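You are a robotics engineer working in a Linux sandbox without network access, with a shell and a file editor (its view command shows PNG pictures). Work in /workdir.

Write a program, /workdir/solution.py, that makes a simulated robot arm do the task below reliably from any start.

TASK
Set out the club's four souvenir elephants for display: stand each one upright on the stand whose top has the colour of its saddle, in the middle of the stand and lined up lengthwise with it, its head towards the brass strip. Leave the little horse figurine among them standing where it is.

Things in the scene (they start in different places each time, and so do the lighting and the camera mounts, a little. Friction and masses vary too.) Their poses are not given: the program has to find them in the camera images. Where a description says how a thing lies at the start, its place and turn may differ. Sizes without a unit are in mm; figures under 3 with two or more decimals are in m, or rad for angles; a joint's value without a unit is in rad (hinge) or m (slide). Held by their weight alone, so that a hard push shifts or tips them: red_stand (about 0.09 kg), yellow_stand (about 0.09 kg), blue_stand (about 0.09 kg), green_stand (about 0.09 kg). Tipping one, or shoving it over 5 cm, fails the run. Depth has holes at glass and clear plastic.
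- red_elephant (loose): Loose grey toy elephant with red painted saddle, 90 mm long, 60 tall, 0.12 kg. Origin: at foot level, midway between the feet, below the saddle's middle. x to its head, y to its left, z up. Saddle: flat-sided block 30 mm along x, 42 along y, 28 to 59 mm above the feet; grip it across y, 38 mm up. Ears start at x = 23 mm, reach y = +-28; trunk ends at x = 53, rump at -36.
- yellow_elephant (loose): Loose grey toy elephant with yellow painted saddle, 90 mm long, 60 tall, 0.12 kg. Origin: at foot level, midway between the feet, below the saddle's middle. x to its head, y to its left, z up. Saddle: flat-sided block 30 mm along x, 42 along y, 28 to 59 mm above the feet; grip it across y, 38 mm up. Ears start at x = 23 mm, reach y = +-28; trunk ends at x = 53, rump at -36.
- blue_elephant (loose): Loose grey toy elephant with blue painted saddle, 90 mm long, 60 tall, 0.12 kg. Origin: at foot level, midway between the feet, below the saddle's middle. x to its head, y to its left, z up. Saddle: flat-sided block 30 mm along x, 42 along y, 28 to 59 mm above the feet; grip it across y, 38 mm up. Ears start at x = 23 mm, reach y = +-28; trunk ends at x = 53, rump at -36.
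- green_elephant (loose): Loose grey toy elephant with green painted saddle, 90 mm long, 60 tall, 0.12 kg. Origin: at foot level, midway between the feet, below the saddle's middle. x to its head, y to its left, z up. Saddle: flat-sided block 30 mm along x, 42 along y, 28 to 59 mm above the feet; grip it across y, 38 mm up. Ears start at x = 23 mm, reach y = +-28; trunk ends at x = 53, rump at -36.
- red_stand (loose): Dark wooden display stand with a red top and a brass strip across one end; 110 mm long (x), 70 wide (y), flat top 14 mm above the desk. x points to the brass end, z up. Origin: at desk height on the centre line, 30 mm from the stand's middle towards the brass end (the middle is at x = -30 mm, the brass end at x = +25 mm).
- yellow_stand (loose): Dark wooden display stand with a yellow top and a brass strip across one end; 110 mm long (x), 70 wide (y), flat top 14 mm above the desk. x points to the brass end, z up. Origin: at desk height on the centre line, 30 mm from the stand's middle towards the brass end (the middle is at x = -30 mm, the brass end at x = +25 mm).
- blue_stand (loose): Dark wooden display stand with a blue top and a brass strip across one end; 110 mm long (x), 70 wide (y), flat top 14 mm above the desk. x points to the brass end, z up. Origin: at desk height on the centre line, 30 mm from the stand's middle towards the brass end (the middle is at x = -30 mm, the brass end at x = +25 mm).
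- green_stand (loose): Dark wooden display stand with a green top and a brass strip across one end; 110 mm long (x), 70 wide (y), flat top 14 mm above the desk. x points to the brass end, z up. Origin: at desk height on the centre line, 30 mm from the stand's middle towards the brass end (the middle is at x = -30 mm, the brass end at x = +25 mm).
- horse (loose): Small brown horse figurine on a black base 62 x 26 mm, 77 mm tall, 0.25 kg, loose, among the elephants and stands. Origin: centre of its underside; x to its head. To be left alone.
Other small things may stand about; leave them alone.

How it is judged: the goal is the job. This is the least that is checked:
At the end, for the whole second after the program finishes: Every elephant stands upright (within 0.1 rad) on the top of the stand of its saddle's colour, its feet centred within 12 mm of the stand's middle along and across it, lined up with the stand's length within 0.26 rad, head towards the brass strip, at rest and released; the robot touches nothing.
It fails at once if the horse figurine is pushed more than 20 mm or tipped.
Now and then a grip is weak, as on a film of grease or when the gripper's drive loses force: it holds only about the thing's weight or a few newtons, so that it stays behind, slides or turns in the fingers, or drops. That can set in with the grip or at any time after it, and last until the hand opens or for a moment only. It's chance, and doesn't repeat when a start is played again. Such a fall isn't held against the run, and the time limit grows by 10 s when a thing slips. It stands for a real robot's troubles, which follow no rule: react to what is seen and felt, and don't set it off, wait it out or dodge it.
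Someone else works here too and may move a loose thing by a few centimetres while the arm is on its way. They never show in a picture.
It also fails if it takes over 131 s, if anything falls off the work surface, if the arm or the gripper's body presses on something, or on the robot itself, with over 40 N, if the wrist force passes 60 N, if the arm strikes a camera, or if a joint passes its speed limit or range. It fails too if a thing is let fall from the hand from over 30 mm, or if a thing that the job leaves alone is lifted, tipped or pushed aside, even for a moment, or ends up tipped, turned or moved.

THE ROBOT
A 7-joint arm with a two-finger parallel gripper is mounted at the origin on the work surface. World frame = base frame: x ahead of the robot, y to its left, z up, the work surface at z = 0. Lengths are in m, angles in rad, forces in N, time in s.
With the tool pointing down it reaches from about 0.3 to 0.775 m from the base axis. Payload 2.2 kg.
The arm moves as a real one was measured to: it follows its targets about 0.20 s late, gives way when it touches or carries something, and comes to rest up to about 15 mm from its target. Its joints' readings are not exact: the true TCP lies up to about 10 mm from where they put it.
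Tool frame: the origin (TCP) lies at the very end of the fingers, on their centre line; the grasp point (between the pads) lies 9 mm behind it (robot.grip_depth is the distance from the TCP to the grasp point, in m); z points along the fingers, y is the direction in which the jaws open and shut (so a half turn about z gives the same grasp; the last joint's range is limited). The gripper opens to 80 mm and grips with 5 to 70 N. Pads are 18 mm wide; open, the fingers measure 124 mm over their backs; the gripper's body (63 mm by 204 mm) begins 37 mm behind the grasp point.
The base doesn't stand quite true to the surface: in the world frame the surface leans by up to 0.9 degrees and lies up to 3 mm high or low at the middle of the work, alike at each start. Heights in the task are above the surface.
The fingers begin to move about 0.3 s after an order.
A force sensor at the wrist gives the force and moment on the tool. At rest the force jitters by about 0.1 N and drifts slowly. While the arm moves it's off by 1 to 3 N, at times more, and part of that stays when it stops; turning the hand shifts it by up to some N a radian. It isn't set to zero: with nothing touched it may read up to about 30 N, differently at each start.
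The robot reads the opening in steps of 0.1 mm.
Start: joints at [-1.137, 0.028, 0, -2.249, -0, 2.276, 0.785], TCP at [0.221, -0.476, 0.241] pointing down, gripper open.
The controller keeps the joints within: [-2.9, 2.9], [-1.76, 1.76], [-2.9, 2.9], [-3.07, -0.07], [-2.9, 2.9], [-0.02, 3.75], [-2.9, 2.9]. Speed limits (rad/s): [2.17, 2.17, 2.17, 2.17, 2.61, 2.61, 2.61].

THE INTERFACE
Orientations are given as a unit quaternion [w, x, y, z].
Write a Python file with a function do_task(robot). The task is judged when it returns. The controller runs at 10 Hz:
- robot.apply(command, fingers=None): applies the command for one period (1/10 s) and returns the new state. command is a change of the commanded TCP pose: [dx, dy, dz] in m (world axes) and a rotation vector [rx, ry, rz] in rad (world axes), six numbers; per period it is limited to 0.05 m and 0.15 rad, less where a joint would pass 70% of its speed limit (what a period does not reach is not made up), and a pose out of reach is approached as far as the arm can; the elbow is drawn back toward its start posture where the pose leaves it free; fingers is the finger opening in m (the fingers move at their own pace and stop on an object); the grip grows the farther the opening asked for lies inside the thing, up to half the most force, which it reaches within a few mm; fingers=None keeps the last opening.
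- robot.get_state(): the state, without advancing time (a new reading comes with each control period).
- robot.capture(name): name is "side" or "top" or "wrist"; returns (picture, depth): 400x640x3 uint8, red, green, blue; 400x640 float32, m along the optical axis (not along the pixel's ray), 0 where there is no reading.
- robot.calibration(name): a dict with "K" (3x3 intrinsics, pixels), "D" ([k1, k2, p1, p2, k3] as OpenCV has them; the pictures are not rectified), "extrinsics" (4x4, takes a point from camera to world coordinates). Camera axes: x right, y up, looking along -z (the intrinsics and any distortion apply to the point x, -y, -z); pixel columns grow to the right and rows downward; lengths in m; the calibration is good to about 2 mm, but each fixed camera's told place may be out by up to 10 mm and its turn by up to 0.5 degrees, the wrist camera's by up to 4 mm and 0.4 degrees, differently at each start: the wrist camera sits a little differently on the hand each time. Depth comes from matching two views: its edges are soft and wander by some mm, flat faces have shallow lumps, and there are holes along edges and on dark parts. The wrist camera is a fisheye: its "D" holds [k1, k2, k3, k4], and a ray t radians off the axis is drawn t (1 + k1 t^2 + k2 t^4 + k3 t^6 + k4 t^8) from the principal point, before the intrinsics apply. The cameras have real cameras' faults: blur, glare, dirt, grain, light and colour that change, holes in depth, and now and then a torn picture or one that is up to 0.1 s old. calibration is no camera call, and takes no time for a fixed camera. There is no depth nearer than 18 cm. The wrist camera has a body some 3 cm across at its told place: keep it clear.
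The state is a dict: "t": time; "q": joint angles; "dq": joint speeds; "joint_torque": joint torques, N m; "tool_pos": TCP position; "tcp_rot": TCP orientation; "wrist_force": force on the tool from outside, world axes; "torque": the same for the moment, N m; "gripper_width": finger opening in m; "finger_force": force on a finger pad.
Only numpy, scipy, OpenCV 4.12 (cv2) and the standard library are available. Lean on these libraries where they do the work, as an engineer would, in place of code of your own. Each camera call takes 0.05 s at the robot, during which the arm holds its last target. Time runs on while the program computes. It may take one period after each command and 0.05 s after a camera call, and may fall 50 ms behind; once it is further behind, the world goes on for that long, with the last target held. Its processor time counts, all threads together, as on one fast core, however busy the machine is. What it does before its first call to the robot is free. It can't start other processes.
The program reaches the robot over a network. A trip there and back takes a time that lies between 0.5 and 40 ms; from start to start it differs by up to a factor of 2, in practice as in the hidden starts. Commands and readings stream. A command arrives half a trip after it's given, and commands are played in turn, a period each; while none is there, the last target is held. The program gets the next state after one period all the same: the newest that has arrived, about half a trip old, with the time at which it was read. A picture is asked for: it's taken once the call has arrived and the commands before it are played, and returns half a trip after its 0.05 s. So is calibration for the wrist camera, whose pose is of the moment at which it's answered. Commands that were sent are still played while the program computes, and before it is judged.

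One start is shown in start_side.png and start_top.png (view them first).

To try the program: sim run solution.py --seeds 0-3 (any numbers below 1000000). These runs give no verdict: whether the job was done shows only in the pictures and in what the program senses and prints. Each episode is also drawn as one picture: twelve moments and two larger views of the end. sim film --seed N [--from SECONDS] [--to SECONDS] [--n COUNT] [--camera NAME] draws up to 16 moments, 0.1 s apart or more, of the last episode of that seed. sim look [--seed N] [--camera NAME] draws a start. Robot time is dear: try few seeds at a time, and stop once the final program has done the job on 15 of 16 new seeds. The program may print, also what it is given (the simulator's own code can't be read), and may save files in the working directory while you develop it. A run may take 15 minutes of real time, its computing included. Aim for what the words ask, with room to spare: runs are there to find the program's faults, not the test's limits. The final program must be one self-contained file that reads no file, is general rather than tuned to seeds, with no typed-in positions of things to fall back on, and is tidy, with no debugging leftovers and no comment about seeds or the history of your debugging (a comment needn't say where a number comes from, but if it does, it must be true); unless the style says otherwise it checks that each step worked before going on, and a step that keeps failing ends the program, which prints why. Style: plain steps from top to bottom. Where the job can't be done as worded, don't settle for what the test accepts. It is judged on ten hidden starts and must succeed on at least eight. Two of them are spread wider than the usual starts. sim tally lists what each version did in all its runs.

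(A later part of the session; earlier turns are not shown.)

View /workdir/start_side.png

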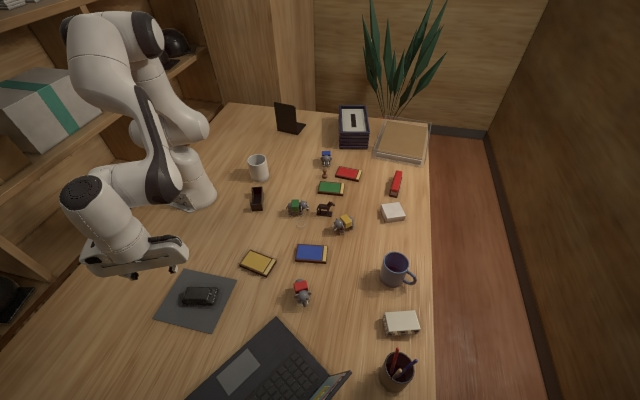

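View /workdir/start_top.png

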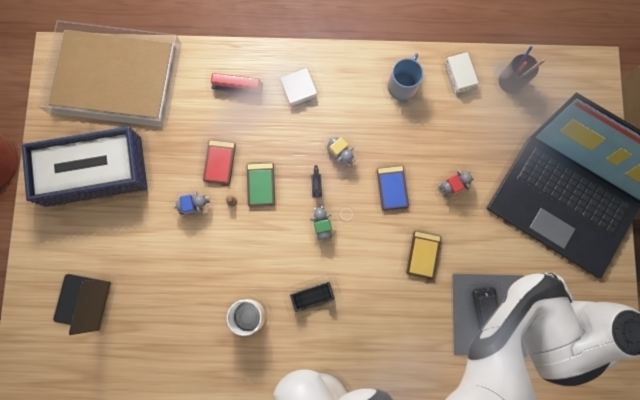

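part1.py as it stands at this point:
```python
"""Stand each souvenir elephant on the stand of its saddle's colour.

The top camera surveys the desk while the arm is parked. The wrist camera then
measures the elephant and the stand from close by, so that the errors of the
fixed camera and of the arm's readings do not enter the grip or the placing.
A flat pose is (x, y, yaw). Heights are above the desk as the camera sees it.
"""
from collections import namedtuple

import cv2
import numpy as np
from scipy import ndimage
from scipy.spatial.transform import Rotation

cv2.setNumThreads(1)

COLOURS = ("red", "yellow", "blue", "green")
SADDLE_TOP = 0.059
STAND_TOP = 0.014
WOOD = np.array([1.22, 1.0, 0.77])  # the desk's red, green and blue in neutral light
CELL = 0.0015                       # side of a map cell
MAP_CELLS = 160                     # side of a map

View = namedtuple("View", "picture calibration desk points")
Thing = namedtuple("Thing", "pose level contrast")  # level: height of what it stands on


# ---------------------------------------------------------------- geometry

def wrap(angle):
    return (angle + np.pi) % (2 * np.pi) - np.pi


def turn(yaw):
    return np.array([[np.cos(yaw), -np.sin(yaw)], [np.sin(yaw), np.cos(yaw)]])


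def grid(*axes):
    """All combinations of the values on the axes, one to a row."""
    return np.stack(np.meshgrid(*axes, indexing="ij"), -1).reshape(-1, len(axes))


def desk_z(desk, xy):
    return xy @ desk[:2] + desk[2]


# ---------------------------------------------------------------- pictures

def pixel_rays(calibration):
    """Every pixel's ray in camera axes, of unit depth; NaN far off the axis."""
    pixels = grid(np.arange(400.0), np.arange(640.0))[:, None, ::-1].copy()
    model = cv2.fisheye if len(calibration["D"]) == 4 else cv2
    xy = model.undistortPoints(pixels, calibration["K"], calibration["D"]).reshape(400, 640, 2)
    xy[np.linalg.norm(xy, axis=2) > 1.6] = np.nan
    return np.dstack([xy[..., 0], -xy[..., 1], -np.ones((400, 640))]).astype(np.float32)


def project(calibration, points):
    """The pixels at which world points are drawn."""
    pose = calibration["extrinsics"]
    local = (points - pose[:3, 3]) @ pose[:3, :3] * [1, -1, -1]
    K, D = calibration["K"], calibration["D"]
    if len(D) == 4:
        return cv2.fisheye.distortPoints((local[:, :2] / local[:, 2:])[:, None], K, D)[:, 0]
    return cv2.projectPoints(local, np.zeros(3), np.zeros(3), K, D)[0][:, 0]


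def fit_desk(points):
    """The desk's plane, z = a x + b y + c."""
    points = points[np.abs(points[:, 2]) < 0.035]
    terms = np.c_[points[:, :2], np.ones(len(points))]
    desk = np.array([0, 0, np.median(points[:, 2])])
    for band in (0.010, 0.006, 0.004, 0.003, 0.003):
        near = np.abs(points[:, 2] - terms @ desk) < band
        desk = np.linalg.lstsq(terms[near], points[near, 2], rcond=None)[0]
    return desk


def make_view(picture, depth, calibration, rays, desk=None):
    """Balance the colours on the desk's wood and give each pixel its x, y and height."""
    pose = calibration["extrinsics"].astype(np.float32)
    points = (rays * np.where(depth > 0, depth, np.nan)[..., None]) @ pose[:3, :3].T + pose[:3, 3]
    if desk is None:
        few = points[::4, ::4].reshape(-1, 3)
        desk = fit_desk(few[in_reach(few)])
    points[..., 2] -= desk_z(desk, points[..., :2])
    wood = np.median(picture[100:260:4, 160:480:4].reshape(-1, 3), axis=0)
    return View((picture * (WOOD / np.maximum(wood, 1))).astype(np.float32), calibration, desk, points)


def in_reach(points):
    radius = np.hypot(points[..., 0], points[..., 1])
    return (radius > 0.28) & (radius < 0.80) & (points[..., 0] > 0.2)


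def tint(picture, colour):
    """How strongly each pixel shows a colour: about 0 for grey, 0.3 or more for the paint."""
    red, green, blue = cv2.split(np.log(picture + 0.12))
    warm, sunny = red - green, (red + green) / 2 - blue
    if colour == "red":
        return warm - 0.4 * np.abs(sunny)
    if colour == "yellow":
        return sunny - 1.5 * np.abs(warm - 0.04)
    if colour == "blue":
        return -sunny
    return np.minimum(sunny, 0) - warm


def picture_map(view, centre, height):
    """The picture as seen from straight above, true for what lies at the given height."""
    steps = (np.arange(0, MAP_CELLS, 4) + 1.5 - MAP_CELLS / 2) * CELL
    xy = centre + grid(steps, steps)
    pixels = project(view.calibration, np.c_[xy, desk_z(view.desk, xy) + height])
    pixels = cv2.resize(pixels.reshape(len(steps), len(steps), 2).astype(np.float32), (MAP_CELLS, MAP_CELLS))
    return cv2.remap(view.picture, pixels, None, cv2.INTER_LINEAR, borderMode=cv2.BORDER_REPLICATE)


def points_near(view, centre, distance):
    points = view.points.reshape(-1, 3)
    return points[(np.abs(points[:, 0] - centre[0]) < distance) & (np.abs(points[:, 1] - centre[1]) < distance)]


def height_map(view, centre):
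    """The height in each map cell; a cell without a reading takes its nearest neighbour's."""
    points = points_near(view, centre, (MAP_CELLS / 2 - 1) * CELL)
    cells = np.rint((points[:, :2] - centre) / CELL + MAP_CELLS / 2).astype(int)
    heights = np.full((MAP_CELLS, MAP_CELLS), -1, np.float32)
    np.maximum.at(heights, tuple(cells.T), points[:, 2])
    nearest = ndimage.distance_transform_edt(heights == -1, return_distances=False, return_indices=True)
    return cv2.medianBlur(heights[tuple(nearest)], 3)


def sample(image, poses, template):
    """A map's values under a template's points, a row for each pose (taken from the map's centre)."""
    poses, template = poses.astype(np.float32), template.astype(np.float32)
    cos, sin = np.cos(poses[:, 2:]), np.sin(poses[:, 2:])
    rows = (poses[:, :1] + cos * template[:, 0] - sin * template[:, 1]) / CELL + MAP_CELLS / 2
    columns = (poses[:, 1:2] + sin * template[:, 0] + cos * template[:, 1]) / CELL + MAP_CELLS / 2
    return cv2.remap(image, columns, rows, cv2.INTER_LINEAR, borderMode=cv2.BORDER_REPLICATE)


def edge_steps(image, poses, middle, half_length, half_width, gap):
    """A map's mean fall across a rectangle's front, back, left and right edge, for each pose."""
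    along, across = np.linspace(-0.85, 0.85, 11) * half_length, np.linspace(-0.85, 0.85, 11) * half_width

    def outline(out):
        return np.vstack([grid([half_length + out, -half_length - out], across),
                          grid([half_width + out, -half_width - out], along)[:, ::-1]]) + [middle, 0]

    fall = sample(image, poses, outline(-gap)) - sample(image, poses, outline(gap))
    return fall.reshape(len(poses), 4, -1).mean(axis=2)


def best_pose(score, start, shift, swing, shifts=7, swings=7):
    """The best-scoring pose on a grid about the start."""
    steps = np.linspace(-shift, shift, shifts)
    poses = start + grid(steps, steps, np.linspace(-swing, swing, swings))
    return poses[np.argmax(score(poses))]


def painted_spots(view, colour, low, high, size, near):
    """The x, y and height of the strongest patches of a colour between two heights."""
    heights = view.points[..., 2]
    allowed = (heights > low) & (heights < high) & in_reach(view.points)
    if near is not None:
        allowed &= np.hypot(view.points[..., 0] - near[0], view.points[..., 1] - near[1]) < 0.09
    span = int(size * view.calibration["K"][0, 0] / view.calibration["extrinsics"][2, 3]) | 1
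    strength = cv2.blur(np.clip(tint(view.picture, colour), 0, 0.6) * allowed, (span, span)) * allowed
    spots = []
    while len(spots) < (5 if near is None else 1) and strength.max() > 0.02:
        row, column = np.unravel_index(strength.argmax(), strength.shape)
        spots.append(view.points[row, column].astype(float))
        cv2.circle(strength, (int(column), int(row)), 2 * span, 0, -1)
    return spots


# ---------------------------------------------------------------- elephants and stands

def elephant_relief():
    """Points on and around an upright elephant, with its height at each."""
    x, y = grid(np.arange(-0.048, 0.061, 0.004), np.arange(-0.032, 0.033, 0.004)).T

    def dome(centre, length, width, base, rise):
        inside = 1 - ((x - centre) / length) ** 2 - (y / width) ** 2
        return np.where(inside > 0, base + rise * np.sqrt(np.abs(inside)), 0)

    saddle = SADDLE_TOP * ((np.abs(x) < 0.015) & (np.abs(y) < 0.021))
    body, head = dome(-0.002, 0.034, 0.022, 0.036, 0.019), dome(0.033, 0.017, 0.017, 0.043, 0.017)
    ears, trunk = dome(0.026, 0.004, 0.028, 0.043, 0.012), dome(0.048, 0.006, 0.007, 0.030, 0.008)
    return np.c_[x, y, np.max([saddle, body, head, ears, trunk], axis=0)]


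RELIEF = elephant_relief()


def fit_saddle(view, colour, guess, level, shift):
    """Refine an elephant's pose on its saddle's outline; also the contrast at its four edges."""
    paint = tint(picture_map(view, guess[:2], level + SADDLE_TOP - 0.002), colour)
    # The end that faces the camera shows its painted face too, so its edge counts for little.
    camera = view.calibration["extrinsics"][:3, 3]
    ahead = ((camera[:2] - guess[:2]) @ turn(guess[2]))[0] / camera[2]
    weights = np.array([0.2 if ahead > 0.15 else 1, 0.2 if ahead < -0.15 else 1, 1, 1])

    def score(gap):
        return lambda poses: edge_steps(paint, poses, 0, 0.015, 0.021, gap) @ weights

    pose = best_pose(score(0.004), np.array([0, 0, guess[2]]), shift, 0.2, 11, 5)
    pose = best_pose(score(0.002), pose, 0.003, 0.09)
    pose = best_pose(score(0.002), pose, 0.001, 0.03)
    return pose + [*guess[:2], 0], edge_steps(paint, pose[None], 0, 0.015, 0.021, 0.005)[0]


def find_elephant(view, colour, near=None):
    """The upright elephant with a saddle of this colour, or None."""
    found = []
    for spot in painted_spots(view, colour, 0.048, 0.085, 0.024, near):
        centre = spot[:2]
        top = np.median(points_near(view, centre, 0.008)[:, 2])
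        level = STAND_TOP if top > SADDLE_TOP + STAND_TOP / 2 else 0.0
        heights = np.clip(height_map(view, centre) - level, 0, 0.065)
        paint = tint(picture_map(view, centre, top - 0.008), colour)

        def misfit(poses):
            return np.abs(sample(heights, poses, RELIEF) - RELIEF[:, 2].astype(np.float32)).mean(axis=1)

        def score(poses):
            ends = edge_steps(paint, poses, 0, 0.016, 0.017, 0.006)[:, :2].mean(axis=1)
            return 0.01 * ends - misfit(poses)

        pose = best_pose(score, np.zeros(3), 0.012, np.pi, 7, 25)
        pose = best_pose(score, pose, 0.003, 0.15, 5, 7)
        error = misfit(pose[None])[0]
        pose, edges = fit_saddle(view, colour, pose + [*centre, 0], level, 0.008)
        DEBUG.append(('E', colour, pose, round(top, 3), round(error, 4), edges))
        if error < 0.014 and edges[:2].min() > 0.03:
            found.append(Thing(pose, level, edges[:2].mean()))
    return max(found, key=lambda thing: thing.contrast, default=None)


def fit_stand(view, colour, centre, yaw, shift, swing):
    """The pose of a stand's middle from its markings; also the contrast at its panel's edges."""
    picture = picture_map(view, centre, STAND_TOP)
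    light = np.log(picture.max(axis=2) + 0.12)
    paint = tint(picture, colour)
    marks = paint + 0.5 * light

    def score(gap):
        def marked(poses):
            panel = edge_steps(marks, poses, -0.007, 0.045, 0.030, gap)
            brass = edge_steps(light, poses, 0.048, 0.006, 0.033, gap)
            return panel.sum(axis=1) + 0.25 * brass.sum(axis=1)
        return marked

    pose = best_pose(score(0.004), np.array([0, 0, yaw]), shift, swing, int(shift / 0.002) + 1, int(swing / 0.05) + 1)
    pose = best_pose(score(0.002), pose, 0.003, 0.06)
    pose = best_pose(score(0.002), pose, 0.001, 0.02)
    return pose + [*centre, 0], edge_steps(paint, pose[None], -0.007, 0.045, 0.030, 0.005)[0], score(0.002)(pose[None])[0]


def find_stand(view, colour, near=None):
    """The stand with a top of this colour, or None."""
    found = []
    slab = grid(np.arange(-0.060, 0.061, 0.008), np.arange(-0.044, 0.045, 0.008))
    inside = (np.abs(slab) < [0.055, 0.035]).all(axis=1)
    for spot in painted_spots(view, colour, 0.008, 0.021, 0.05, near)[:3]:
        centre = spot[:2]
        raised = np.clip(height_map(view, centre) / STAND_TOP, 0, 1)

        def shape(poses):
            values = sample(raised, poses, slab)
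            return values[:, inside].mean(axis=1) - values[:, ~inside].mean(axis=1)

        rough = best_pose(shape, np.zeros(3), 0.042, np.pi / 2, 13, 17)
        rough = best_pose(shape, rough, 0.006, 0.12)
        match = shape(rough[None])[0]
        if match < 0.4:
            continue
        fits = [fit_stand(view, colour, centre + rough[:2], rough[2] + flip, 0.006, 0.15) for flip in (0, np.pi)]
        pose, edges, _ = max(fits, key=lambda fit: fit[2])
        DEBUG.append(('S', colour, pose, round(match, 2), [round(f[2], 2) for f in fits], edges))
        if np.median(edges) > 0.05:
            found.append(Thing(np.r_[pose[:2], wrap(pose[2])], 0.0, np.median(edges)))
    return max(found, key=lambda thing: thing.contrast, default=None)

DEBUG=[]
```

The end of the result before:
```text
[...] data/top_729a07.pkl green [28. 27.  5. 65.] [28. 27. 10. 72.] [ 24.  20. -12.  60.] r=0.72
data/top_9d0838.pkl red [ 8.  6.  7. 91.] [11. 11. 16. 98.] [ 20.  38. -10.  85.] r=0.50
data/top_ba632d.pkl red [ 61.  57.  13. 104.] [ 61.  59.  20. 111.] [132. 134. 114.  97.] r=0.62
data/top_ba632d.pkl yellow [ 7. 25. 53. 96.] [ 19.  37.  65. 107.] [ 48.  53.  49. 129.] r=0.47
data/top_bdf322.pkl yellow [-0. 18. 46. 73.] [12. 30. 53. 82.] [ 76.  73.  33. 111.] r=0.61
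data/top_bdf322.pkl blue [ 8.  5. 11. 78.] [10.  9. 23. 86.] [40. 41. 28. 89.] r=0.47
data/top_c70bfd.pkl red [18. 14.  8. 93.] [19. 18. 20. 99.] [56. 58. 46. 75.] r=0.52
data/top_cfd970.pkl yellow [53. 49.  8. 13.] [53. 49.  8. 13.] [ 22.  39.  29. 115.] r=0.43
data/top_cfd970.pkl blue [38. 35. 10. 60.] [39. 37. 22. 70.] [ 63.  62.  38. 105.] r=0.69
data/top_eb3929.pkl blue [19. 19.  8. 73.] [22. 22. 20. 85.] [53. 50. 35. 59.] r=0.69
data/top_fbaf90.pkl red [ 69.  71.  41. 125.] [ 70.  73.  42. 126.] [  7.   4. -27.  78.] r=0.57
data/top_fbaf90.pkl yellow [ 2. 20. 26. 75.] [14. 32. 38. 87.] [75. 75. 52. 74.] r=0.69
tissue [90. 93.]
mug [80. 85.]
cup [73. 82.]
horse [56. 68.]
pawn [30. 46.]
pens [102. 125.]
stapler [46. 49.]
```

```bash
cd /workdir; python3 - <<'E'
s=open('part1.py').read()
s=s.replace("\nDEBUG=[]\n","")
s=s.replace('''View = namedtuple(''','''TALL_HOVER = 0.18                   # TCP height from which the wrist camera has depth on an elephant
LOW_HOVER = 0.080                   # TCP height with the fingertips just above an elephant
CARRY = 0.15                        # TCP height at which a held elephant clears the things on the desk
WRIST_RANGE = 2.75                  # the part of the last joint's range that is used
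GRIP_DEPTH = 0.009
CAMERA_AHEAD = 0.075

Grip = namedtuple("Grip", "clearance height opening flip pick_yaw")
View = namedtuple(''')
s+='''
def look(arm, name, desk=None, frames=1):
    shots = [arm.robot.capture(name) for _ in range(frames)]
    calibration = arm.robot.calibration(name)
    picture, depth = shots[0] if frames == 1 else (np.median(stack, axis=0) for stack in zip(*shots))
    return make_view(picture, depth, calibration, arm.rays[name], desk)


# ---------------------------------------------------------------- the arm

class StepFailed(Exception):
    """A step did not work; the desk is surveyed anew and the elephant is tried again."""


def orientation(pose):
    return Rotation.from_euler("xz", [np.pi, pose[3]])


class Arm:
    """Leads the downward-pointing tool through poses (x, y, z, yaw), removing the arm's offset."""

    def __init__(self, robot):
        self.robot = robot
        self.rays = {name: pixel_rays(robot.calibration(name)) for name in ("top", "wrist")}
        self.state = robot.get_state()
        x, y, z = self.state["tool_pos"]
        ahead = self.rotation().apply([1, 0, 0])
        self.targets = [np.array([x, y, z, np.arctan2(ahead[1], ahead[0])])] * 4

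    @property
    def target(self):
        return self.targets[-1].copy()

    def rotation(self):
        return Rotation.from_quat(self.state["tcp_rot"], scalar_first=True)

    def error(self, pose):
        return np.r_[pose[:3] - self.state["tool_pos"], (orientation(pose) * self.rotation().inv()).as_rotvec()]

    def pose(self):
        """The measured pose."""
        return self.target - self.error(self.target)[[0, 1, 2, 5]]

    def step(self, target, fingers=None, gain=0.2):
        """One period: head for the target and make up part of the offset from the lagging path."""
        lagging = np.array([0.15, 0.25, 0.35, 0.25]) @ self.targets
        pace = np.abs((self.targets[-1] - self.targets[0]) * [1, 1, 1, 0.15]).max()
        offset = np.clip(self.error(lagging), -0.02, 0.02) * gain / (1 + (pace / 0.02) ** 2)
        change = np.r_[target[:3] - self.target[:3], (orientation(target) * orientation(self.target).inv()).as_rotvec()]
        self.targets = self.targets[1:] + [np.array(target, float)]
        self.state = self.robot.apply(change + offset, fingers)

    def path(self, goal, speed):
        """Poses that swing smoothly about the base to the goal."""
        ends = [np.array([np.hypot(x, y), np.arctan2(y, x), z, yaw]) for x, y, z, yaw in (self.target, goal)]
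        out, swing, rise, spin = change = ends[1] - ends[0]
        length = np.linalg.norm([out, swing * max(ends[0][0], ends[1][0]), rise])
        seconds = max(length / speed, abs(spin) / 1.35, abs(spin - swing) / 1.6)
        pace = np.convolve(np.ones(int(np.ceil(seconds * 10 + 0.01))), np.hanning(8 if seconds > 0.8 else 6)[1:-1])
        radius, bearing, z, yaw = (ends[0] + np.outer(np.cumsum(pace) / pace.sum(), change)).T
        return np.c_[radius * np.cos(bearing), radius * np.sin(bearing), z, yaw]

    def move(self, goal, speed=0.4, fingers=None):
        for target in self.path(goal, speed):
            self.step(target, fingers)

    def settle(self, tolerance=0.0015):
        for _ in range(15):
            before = self.state["tool_pos"]
            self.step(self.target)
            error = self.error(self.target)
            if (np.linalg.norm(error[:3]) < tolerance and abs(error[5]) < 12 * tolerance
                    and np.linalg.norm(self.state["tool_pos"] - before) < 0.0008):
                break

    def rise(self, z, speed=0.25):
        self.move(np.r_[self.target[:2], max(z, self.target[2]), self.target[3]], speed)

    def fingers(self, opening):
        """Give the fingers an order and wait until they have come to rest."""
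        for period in range(20):
            before = self.state["gripper_width"]
            self.step(self.target, opening, gain=0)
            if period >= 5 and abs(self.state["gripper_width"] - before) < 0.0003:
                break


def wrist_angle(xy, yaw):
    """About where the last joint stands for a tool yaw at a place."""
    return np.pi / 4 + np.arctan2(xy[1], xy[0]) - yaw


def nearest_yaw(xy, yaw):
    """The tool yaw within the last joint's range that comes closest to the wanted one."""
    return wrist_angle(xy, 0) - np.clip(wrap(wrist_angle(xy, yaw)), -WRIST_RANGE, WRIST_RANGE)


# ---------------------------------------------------------------- choosing a grip

def obstacles(view, pose, own_level=None):
    """What stands about a pose, in that pose's axes, without the elephant that stands there."""
    points = points_near(view, pose, 0.15)
    points = points[(points[:, 2] > 0.024) & (points[:, 2] < 0.135)]
    x, y = ((points[:, :2] - pose[:2]) @ turn(pose[2])).T
    other = np.ones(len(points), bool)
    if own_level is not None:
        other = (x < -0.048) | (x > 0.064) | (np.abs(y) > 0.036) | (points[:, 2] > own_level + 0.07)
    return np.c_[x, y, points[:, 2] + 0.008][other]  # depth rounds off thin tops


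def clearance(points, tip, opening, flip):
    """The room between the points and the hand, as it comes down until the fingertips are at that height."""
    if len(points) < 3:
        return np.inf
    boxes = np.array([[0, 0.011, opening / 2 + 0.016, 0],          # middle, half sizes, underside: fingertips,
                      [0, 0.011, opening / 2 + 0.022, 0.018],      # fingers,
                      [0, 0.032, 0.102, 0.046],                    # gripper body,
                      [CAMERA_AHEAD * np.cos(flip), 0.02, 0.02, 0.075]])[:, :, None]
    x, y, z = points.T
    gaps = np.array([np.abs(x - boxes[:, 0]) - boxes[:, 1], np.abs(y) - boxes[:, 2], tip + boxes[:, 3] - z])
    distances = np.linalg.norm(np.maximum(gaps, 0), axis=0) + np.minimum(gaps.max(axis=0), 0)
    return np.partition(distances.min(axis=0), 2)[2]


def choose_grip(elephant, around_elephant, stand, around_stand):
    """The grip with the most room at both ends; with room to spare, the low and wide one."""
    grips = []
    for flip in (0, np.pi):
        pick_yaw = nearest_yaw(elephant.pose, elephant.pose[2] + flip)
        place_yaw = nearest_yaw(stand.pose, stand.pose[2] + flip)
        if abs(wrap(pick_yaw - elephant.pose[2] - flip)) > 0.03:
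            continue
        askew = abs(wrap(place_yaw - stand.pose[2] - flip))
        for height, opening in grid([0.040, 0.044, 0.048, 0.052], [0.056, 0.062, 0.068]):
            tip = height - GRIP_DEPTH
            room = min(clearance(around_elephant, elephant.level + tip, opening, flip),
                       clearance(around_stand, STAND_TOP + tip, RELEASE, flip))
            merit = (min(room, 0.015) - 0.1 * height + 0.2 * opening
                     - 0.001 * abs(place_yaw - pick_yaw) - 0.01 * (askew > 0.1))
            grips.append((merit, Grip(room, height, opening, flip, pick_yaw)))
    return max(grips)[1]

RELEASE = 0.058

# ---------------------------------------------------------------- the steps

def park(arm):
    """Swing the arm to the nearer side, out of the top camera's sight of the work."""
    x, y, z, yaw = arm.target
    bearing = np.copysign(1.25, y)
    place = 0.48 * np.array([np.cos(bearing), np.sin(bearing)])
    arm.rise(0.13)
    arm.move(np.r_[place, 0.25, yaw + bearing - np.arctan2(y, x)], 0.55)
    arm.step(arm.target)


def misplacement(elephant, stand):
    """How far an elephant is from its place: along and across the stand, and in heading."""
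    along, across = (elephant.pose[:2] - stand.pose[:2]) @ turn(stand.pose[2])
    return np.array([along, across, wrap(elephant.pose[2] - stand.pose[2])])


def above(xy, yaw, desk, height):
    return np.r_[xy[:2], desk_z(desk, xy[:2]) + height, yaw]


def saddle_in_hand(arm, colour, view, guess, level):
    """The saddle's pose in the tool's flat axes, and whether it was seen clearly."""
    tool = arm.pose()
    expected = np.r_[tool[:2] + turn(tool[3]) @ guess[:2], tool[3] + guess[2]]
    pose, edges = fit_saddle(view, colour, expected, level, 0.010)
    DEBUG.append(('H', colour, pose, edges, level))
    return np.r_[(pose[:2] - tool[:2]) @ turn(tool[3]), pose[2] - tool[3]], edges.mean()


def pick(arm, colour, elephant, grip, stand, around_stand):
    # Measure the elephant from above, and follow it if it has been moved.
    desk = np.zeros(3)
    for _ in range(3):
        arm.move(above(elephant.pose, grip.pick_yaw, desk, TALL_HOVER), 0.5, grip.opening)
        arm.settle(0.004)
        view = look(arm, "wrist")
        desk, elephant = view.desk, find_elephant(view, colour, elephant.pose)
        if elephant is None:
            raise StepFailed("the wrist camera does not see it upright")
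        grip = choose_grip(elephant, obstacles(view, elephant.pose, elephant.level), stand, around_stand)
        LOG('hover', colour, elephant, grip, arm.pose())
        if np.linalg.norm(elephant.pose[:2] - arm.target[:2]) < 0.035 and abs(grip.pick_yaw - arm.target[3]) < 0.4:
            break
    if grip.clearance < -0.004:
        raise StepFailed("there is no room for the hand")

    # Look again with the fingertips just above it.
    arm.move(above(elephant.pose, grip.pick_yaw, desk, elephant.level + LOW_HOVER), 0.2, grip.opening)
    arm.settle()
    pose, edges = fit_saddle(look(arm, "wrist", desk), colour, elephant.pose, elephant.level, 0.010)
    LOG('low', pose - elephant.pose, edges)
    if np.linalg.norm(pose[:2] - elephant.pose[:2]) > 0.008 or edges.mean() < 0.05:
        raise StepFailed("it is no longer where it was measured")

    # Lower the fingers around the saddle, stopping if they meet anything.
    yaw = grip.pick_yaw + pose[2] - elephant.pose[2]
    unloaded = arm.state["wrist_force"]
    for target in arm.path(above(pose, yaw, desk, elephant.level + grip.height - GRIP_DEPTH), 0.07):
        arm.step(target)
        if np.linalg.norm(arm.state["wrist_force"] - unloaded) > 8:
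            raise StepFailed("the hand met something on the way down")
    arm.settle()

    # Close, and note how the saddle sits in the hand.
    arm.fingers(0.0)
    if abs(arm.state["gripper_width"] - 0.042) > 0.004:
        arm.fingers(grip.opening)
        raise StepFailed("the fingers did not close on the saddle")
    seat, contrast = saddle_in_hand(arm, colour, look(arm, "wrist", desk), np.array([0, 0, grip.flip]), elephant.level)
    tip = arm.pose()[2] - desk_z(desk, pose[:2]) - elephant.level
    LOG('seat', seat, contrast, tip, arm.state["gripper_width"], arm.state["finger_force"])
    return seat, tip, desk


def carry(arm, goal, speed):
    for target in arm.path(goal, speed):
        arm.step(target)
        if arm.state["gripper_width"] < 0.012:
            raise StepFailed("it slipped out of the fingers")


def has_slipped(arm, colour, view, seat, tip):
    tool = arm.pose()
    now, contrast = saddle_in_hand(arm, colour, view, seat, tool[2] - desk_z(view.desk, tool[:2]) - tip)
    LOG('held', now - seat, contrast, arm.state["gripper_width"], arm.state["finger_force"])
    return np.linalg.norm(now[:2] - seat[:2]) > 0.004 or contrast < 0.05


def set_down(arm, goal, margin):
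    """Lower the elephant until its feet are felt to touch, and let go."""
    carry(arm, goal + [0, 0, margin, 0], 0.15)
    arm.settle()
    unloaded = arm.state["wrist_force"][2]
    while arm.state["wrist_force"][2] - unloaded < 3:
        if arm.target[2] < goal[2] - 0.015:
            LOG('no touch')
            break
        arm.step(arm.target - [0, 0, 0.0018, 0])
    LOG('touch', arm.pose() - goal, arm.state["wrist_force"][2] - unloaded)
    arm.step(arm.target + [0, 0, 0.003, 0], gain=0)
    arm.fingers(RELEASE)
    if arm.state["gripper_width"] < RELEASE - 0.004:
        raise StepFailed("the fingers did not open")


def place(arm, colour, stand, seat, tip, desk):
    start = arm.target
    carry(arm, above(start, start[3], desk, CARRY), 0.15)
    arm.settle(0.006)
    if has_slipped(arm, colour, look(arm, "wrist", desk), seat, tip):
        set_down(arm, start, 0.03)
        raise StepFailed("it slid in the fingers as it was lifted")

    # Look at the stand past the held elephant.
    yaw = nearest_yaw(stand.pose, stand.pose[2] - seat[2])
    lookout = stand.pose[:2] - turn(yaw) @ [CAMERA_AHEAD, 0]
    carry(arm, above(lookout, nearest_yaw(lookout, yaw), desk, CARRY), 0.3)
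    arm.settle(0.004)
    view = look(arm, "wrist")
    slipped = has_slipped(arm, colour, view, seat, tip)
    seen = find_stand(view, colour, stand.pose)
    LOG('stand', seen, seen and seen.pose - stand.pose)
    if seen is None:
        carry(arm, above(start, start[3], desk, CARRY), 0.3)
        set_down(arm, start, 0.03)
        raise StepFailed("the wrist camera does not see its stand")

    yaw = nearest_yaw(seen.pose, seen.pose[2] - seat[2])
    goal = above(seen.pose[:2] - turn(yaw) @ seat[:2], yaw, view.desk, STAND_TOP + tip)
    carry(arm, np.r_[goal[:2], arm.target[2], yaw], 0.25)
    set_down(arm, goal, 0.03 if slipped else 0.008)
    CHECK(arm, colour, seen)


def do_task(robot):
    arm = Arm(robot)
    tries = dict.fromkeys(COLOURS, 0)
    while True:
        view = look(arm, "top", frames=3)
        jobs, unseen = [], []
        for colour in COLOURS:
            elephant, stand = find_elephant(view, colour), find_stand(view, colour)
            if elephant is None or stand is None:
                unseen.append(colour)
                continue
            off = misplacement(elephant, stand)
            if elephant.level: LOG('top', colour, off)
            if elephant.level == 0 or (np.abs(off) > [0.009, 0.009, 0.2]).any():
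                around_stand = obstacles(view, stand.pose, STAND_TOP if elephant.level else None)
                grip = choose_grip(elephant, obstacles(view, elephant.pose, elephant.level), stand, around_stand)
                jobs.append((-tries[colour], min(grip.clearance, 0.015), -abs(elephant.pose[1] - arm.target[1]),
                             colour, elephant, grip, stand, around_stand))
        if not jobs:
            print("Stopped: cannot find", unseen) if unseen else print("All four elephants are on their stands.")
            return
        colour, elephant, grip, stand, around_stand = max(jobs)[3:]
        tries[colour] += 1
        if tries[colour] > 4:
            print(f"Stopped: the {colour} elephant is not in place after four tries.")
            return
        LOG('job', colour, elephant, grip)
        try:
            seat, tip, desk = pick(arm, colour, elephant, grip, stand, around_stand)
            place(arm, colour, stand, seat, tip, desk)
        except StepFailed as failure:
            print(f"{colour} elephant: {failure}")
        park(arm)
'''
open('core.py','w').write(s)
E
cat > wrap.py <<'E'

# ---- development recorder
import pickle, hashlib
np.set_printoptions(precision=4,suppress=True,linewidth=200,legacy='1.25')
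DEBUG=[]; REC={'views':[],'log':[],'dbg':DEBUG}; _arm=[]
def LOG(*a):
    print('%.1f'%_arm[0].state['t'],*a); DEBUG.append(('L',_arm[0].state['t'],repr(a)))
_look=look
def look(arm,name,desk=None,frames=1):
    _arm[:]=[arm]; v=_look(arm,name,desk,frames)
    REC['views'].append(dict(name=name,t=arm.state['t'],shots=arm.robot.shots[-frames:],cal=v.calibration,desk=v.desk,pose=arm.pose(),state=arm.state)); DEBUG.append(('V',len(REC['views'])-1,name,arm.state['t'])); return v
def CHECK(arm,colour,stand):
    arm.rise(0.19); arm.settle(.004); v=look(arm,'wrist'); e=find_elephant(v,colour,stand.pose); s=find_stand(v,colour,stand.pose)
    LOG('CHECK',e and s and misplacement(e,s), s and s.pose-stand.pose)
class Spy:
    def __init__(s,r): s.r=r; s.shots=[]; s.grip_depth=r.grip_depth
    def capture(s,n): x=s.r.capture(n); s.shots.append(x); return x
    def calibration(s,n): return s.r.calibration(n)
    def get_state(s): return s.r.get_state()
    def apply(s,c,fingers=None):
        st=s.r.apply(c,fingers); REC['log'].append((np.array(c),fingers,st,_arm[0].target if _arm else None)); return st
_do=do_task
def do_task(robot):
    spy=Spy(robot)
    try: _do(spy)
    finally:
        name=hashlib.md5(robot.calibration('top')['extrinsics'].tobytes()).hexdigest()[:6]
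        pickle.dump(REC,open('data/run_%s.pkl'%name,'wb')); print('rec',name)
E
cat core.py wrap.py > dev.py; sim run dev.py --seeds 1
```

```text
seed 1: stopped at 141.01 s: out of time (141.01 s, 3.72 s of it while the program computed)
  peaks (forces smoothed over 0.04 s; joint_speed as a share of its limit): {'wrist_N': 9.13, 'joint_speed': 0.47}
  printed:
    0.2 job blue Thing(pose=array([ 0.533 , -0.2667, -1.179 ]), level=0.0, contrast=0.43686104) Grip(clearance=0.07766378282488601, height=0.04, opening=0.068, flip=3.141592653589793, pick_yaw=1.9625957145940456)
    4.6 hover blue Thing(pose=array([ 0.5446, -0.287 , -1.1772]), level=0.0, contrast=0.6432257) Grip(clearance=0.002597311266065598, height=0.04, opening=0.068, flip=3.141592653589793, pick_yaw=1.9643951023931954) [ 0.534  -0.2686  0.178   1.9723]
    7.2 low [-0.001   0.0033  0.01  ] [0.6488 0.6098 1.0631 1.0256]
    10.3 seat [0.0004 0.0027 3.1516] 0.5964522 0.0306401674637375 0.041756 34.937480092048645
    blue elephant: it slipped out of the fingers
    13.2 job red Thing(pose=array([0.4188, 0.0039, 1.309 ]), level=0.0, contrast=0.3998046) Grip(clearance=0.017007501780986783, height=0.04, opening=0.068, flip=0, pick_yaw=1.3089969389957465)
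    16.5 hover red Thing(pose=array([ 0.431 , -0.0098,  1.299 ]), level=0.0, contrast=0.6241293) Grip(clearance=0.017007501780986783, height=0.04, opening=0.068, flip=0, pick_yaw=1.2989969389957468) [0.4191 0.0039 0.1797 1.3028]
    18.9 low [-0.0013  0.0023  0.03  ] [0.5977 0.622  0.6411 0.634 ]
    22.4 seat [0.0028 0.0027 0.04  ] 0.4368711 0.02915337194821111 0.041902 34.8442018032074
    24.6 held [ 0.   -0.   -0.01] 0.47773588 0.041902 34.83795762062073
    27.1 held [-0.0007 -0.0001 -0.04  ] 0.37237614 0.041902 34.83856379985809
    27.1 stand Thing(pose=array([ 0.574 , -0.0443, -0.1097]), level=0.0, contrast=0.5991597) [ 0.0167 -0.0109  0.0133]
    31.4 touch [-0.0044  0.      0.      0.0036] 7.446356466272518
    34.0 CHECK [-0.0041  0.0002  0.0212] [-0.002  -0.0018  0.0067]
    36.5 top red [-0.001  -0.0093 -0.0088]
    36.5 job yellow Thing(pose=array([0.5948, 0.1396, 1.8626]), level=0.0, contrast=0.36423057) Grip(clearance=0.015443330943584438, height=0.052, opening=0.068, flip=0, pick_yaw=1.8625957145940453)
    41.0 hover yellow Thing(pose=array([0.616 , 0.1235, 1.8726]), level=0.0, contrast=0.6068643) Grip(clearance=0.014041871709818736, height=0.052, opening=0.068, flip=0, pick_yaw=1.872595714594046) [0.5968 0.1371 0.1794 1.8682]
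    43.4 low [-0.0017  0.001   0.    ] [0.5157 0.5777 0.5059 0.5451]
    46.5 seat [0.0012 0.0028 0.01  ] 0.6204164 0.04234559537613955 0.041756 34.945895075798035
    49.0 held [-0.0002  0.0004  0.03  ] 0.6155739 0.041756 34.93845999240875
    53.3 held [ 0.0002 -0.0004 -0.02  ] 0.58998483 0.041756 34.93800938129425
    53.3 stand Thing(pose=array([ 0.3699, -0.2544,  0.2497]), level=0.0, contrast=0.52969956) [ 0.0107 -0.0161  0.    ]
    57.5 touch [-0.0028  0.0022  0.0003 -0.0001] 7.279513498393603
    60.0 CHECK [-0.0032  0.0016 -0.0279] [-0.0004 -0.0013  0.    ]
    61.6 top red [-0.0015 -0.0091  0.0079]
    61.6 top yellow [ 0.0008 -0.005   0.0488]
    61.6 job green Thing(pose=array([ 0.6606,  0.2201, -0.9372]), level=0.0, contrast=0.3655964) Grip(clearance=0.017324627385008912, height=0.052, opening=0.068, flip=3.141592653589793, pick_yaw=2.204395102393195)
    66.4 hover green Thing(pose=array([ 0.6774,  0.2094, -0.9672]), level=0.0, contrast=0.56958324) Grip(clearance=0.009752116421337833, height=0.044, opening=0.068, flip=3.141592653589793, pick_yaw=2.174395102393195) [0.6619 0.2206 0.179  2.2074]
    68.8 low [-0.0023  0.001   0.    ] [0.6416 0.5215 0.7308 0.6908]
    71.8 seat [0.0004 0.003  3.1716] 0.55291253 0.03458589588277651 0.041756 34.8852664232254
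    73.5 held [ 0.0007  0.0004 -0.03  ] 0.5708653 0.041756 34.88244295120239
    76.4 held [ 0.0003 -0.0013 -0.03  ] 0.5311091 0.041756 34.88244116306305
    76.4 stand Thing(pose=array([ 0.5655, -0.1662, -0.183 ]), level=0.0, contrast=0.61576277) [ 0.017  -0.0206  0.0133]
    80.6 touch [-0.0009  0.0001  0.0011 -0.0014] 4.551092649643942
    83.5 CHECK [-0.001  -0.0009 -0.0288] [ 0.0003 -0.0007  0.    ]
    85.8 top red [-0.0013 -0.0093 -0.0188]
    85.8 top yellow [ 0.0005 -0.0048  0.0503]
    85.8 top green [ 0.003  -0.0047  0.0076]
    85.8 job blue Thing(pose=array([ 0.5348, -0.2683, -1.149 ]), level=0.0, contrast=0.4362258) Grip(clearance=0.03758376378209643, height=0.04, opening=0.068, flip=3.141592653589793, pick_yaw=1.9925957145940458)
    89.1 hover blue Thing(pose=array([ 0.5466, -0.2876, -1.1672]), level=0.0, contrast=0.6206279) Grip(clearance=0.00801781652790827, height=0.04, opening=0.068, flip=3.141592653589793, pick_yaw=1.9743951023931952) [ 0.5352 -0.2702  0.1794  1.9877]
    91.6 low [-0.001  0.002  0.   ] [0.6403 0.6079 1.0544 1.016 ]
    94.6 seat [0.0012 0.0028 3.1416] 0.58357733 0.030695697834428562 0.041756 34.92393136024475
    97.1 held [ 0.     -0.0007  0.03  ] 0.56678724 0.041756 34.91765320301056
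    100.4 held [ 0.0004 -0.0006 -0.01  ] 0.66333395 0.041756 34.91822898387909
    100.4 stand Thing(pose=array([ 0.4542,  0.1957, -0.0963]), level=0.0, contrast=0.84834975) [ 0.0182 -0.0135  0.0103]
    104.3 touch [-0.0011 -0.0003  0.0016 -0.0057] 4.775942129191442
    107.5 CHECK [-0.0006 -0.0022 -0.017 ] [ 0.0017  0.0004 -0.0067]
    109.2 top red [-0.0017 -0.0095 -0.0088]
    109.2 top yellow [-0.0034 -0.0039 -0.2697]
    109.2 top blue [ 0.005   0.0016 -0.0967]
    109.2 top green [ 0.0039 -0.0048  0.0212]
    109.2 job yellow Thing(pose=array([ 0.3562, -0.242 , -0.04  ]), level=0.014, contrast=0.34306383) Grip(clearance=0.08503992880249962, height=0.04, opening=0.068, flip=0, pick_yaw=-0.039999999999999925)
    114.2 hover yellow Thing(pose=array([ 0.3684, -0.2589,  0.2218]), level=0.014, contrast=0.48852462) Grip(clearance=0.04077985843959716, height=0.04, opening=0.068, flip=0, pick_yaw=0.22179938779914932) [ 0.3572 -0.2421  0.1782 -0.0433]
    116.6 low [-0.0003  0.0043  0.02  ] [0.5135 0.5603 0.4574 0.5382]
    120.1 seat [0.004  0.0024 0.02  ] 0.47766137 0.028029802302462686 0.041756 34.89022493362427
    122.2 held [-0.0003  0.0001 -0.03  ] 0.48170954 0.041756 34.88322079181671
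    124.4 held [ 0.0014  0.0004 -0.01  ] 0.43392402 0.041756 34.8824268579483
    124.4 stand Thing(pose=array([ 0.3705, -0.2543,  0.2563]), level=0.0, contrast=0.5087387) [ 0.0117 -0.0168  0.0267]
    128.8 touch [-0.0021  0.0021  0.0002 -0.002 ] 5.24550900648076
    131.4 CHECK [-0.0076 -0.0031 -0.0346] [-0.0012 -0.0011  0.    ]
    133.0 top red [-0.0015 -0.0092 -0.0088]
    133.0 top yellow [-0.0035 -0.0033  0.0188]
    133.0 top blue [ 0.0038  0.0012 -0.03  ]
    133.0 top green [ 0.0033 -0.0043 -0.0321]
    133.0 job red Thing(pose=array([ 0.5547, -0.0423, -0.1318]), level=0.014, contrast=0.40990835) Grip(clearance=0.015030900602295363, height=0.048, opening=0.068, flip=3.141592653589793, pick_yaw=3.0097932657906434)
    137.7 hover red Thing(pose=array([ 0.5705, -0.0522, -0.1518]), level=0.014, contrast=0.65486264) Grip(clearance=0.011582305277920542, height=0.048, opening=0.068, flip=3.141592653589793, pick_yaw=2.9897932657906434) [ 0.5553 -0.0438  0.1796  3.0131]
    140.1 low [-0.001   0.0017 -0.01  ] [0.6941 0.5942 0.5625 0.6716]
seed 1 drawn, picture: /workdir/pics/film_14_1.png
1 run
```

View /workdir/pics/film_14_1.png

```bash
cd /workdir; ls data; cat > lg.py <<'E'
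import pickle,sys,numpy as np,glob,os
np.set_printoptions(precision=1,suppress=True,linewidth=200)
f=sys.argv[1]; R=pickle.load(open('data/run_%s.pkl'%f,'rb'))
a,b=map(float,sys.argv[2:4])
for c,fi,st,tg in R['log']:
    if a<=st['t']<=b: print('%.2f'%st['t'],tg[:3]*1000,(st['tool_pos']-tg[:3])*1000,c[:3]*1000,fi,'w%.1f f%.1f'%(st['gripper_width']*1000,st['finger_force']),st['wrist_force'])
E
```

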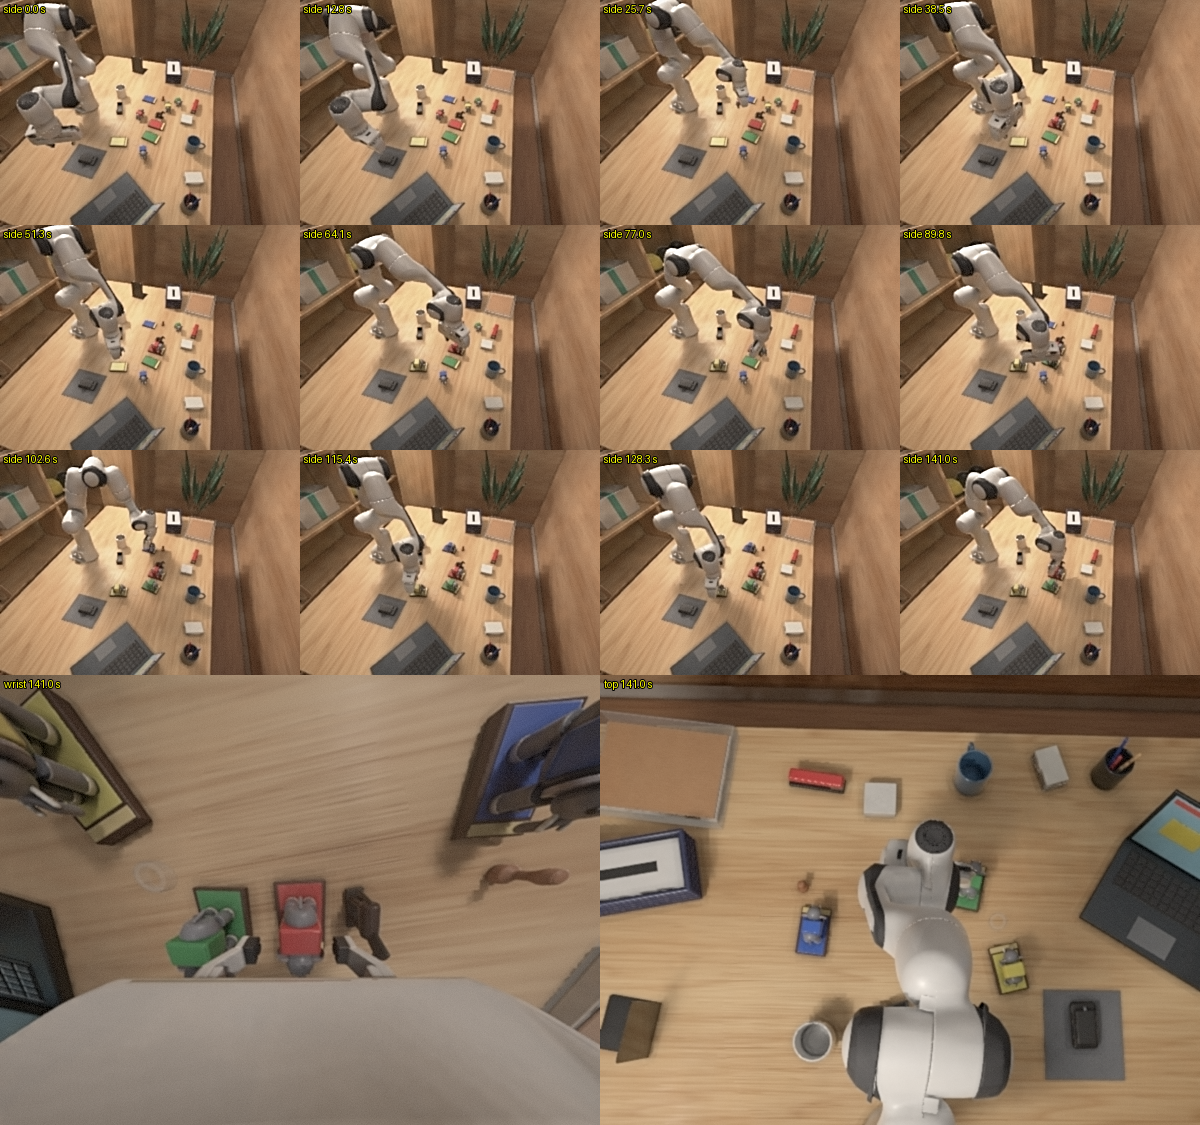

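```text
probe_0.pkl
top_14ac32.pkl
top_367b6d.pkl
top_3dea17.pkl
top_638252.pkl
top_729a07.pkl
top_9d0838.pkl
top_ba632d.pkl
top_bdf322.pkl
top_c70bfd.pkl
top_cfd970.pkl
top_eb3929.pkl
top_fbaf90.pkl
```

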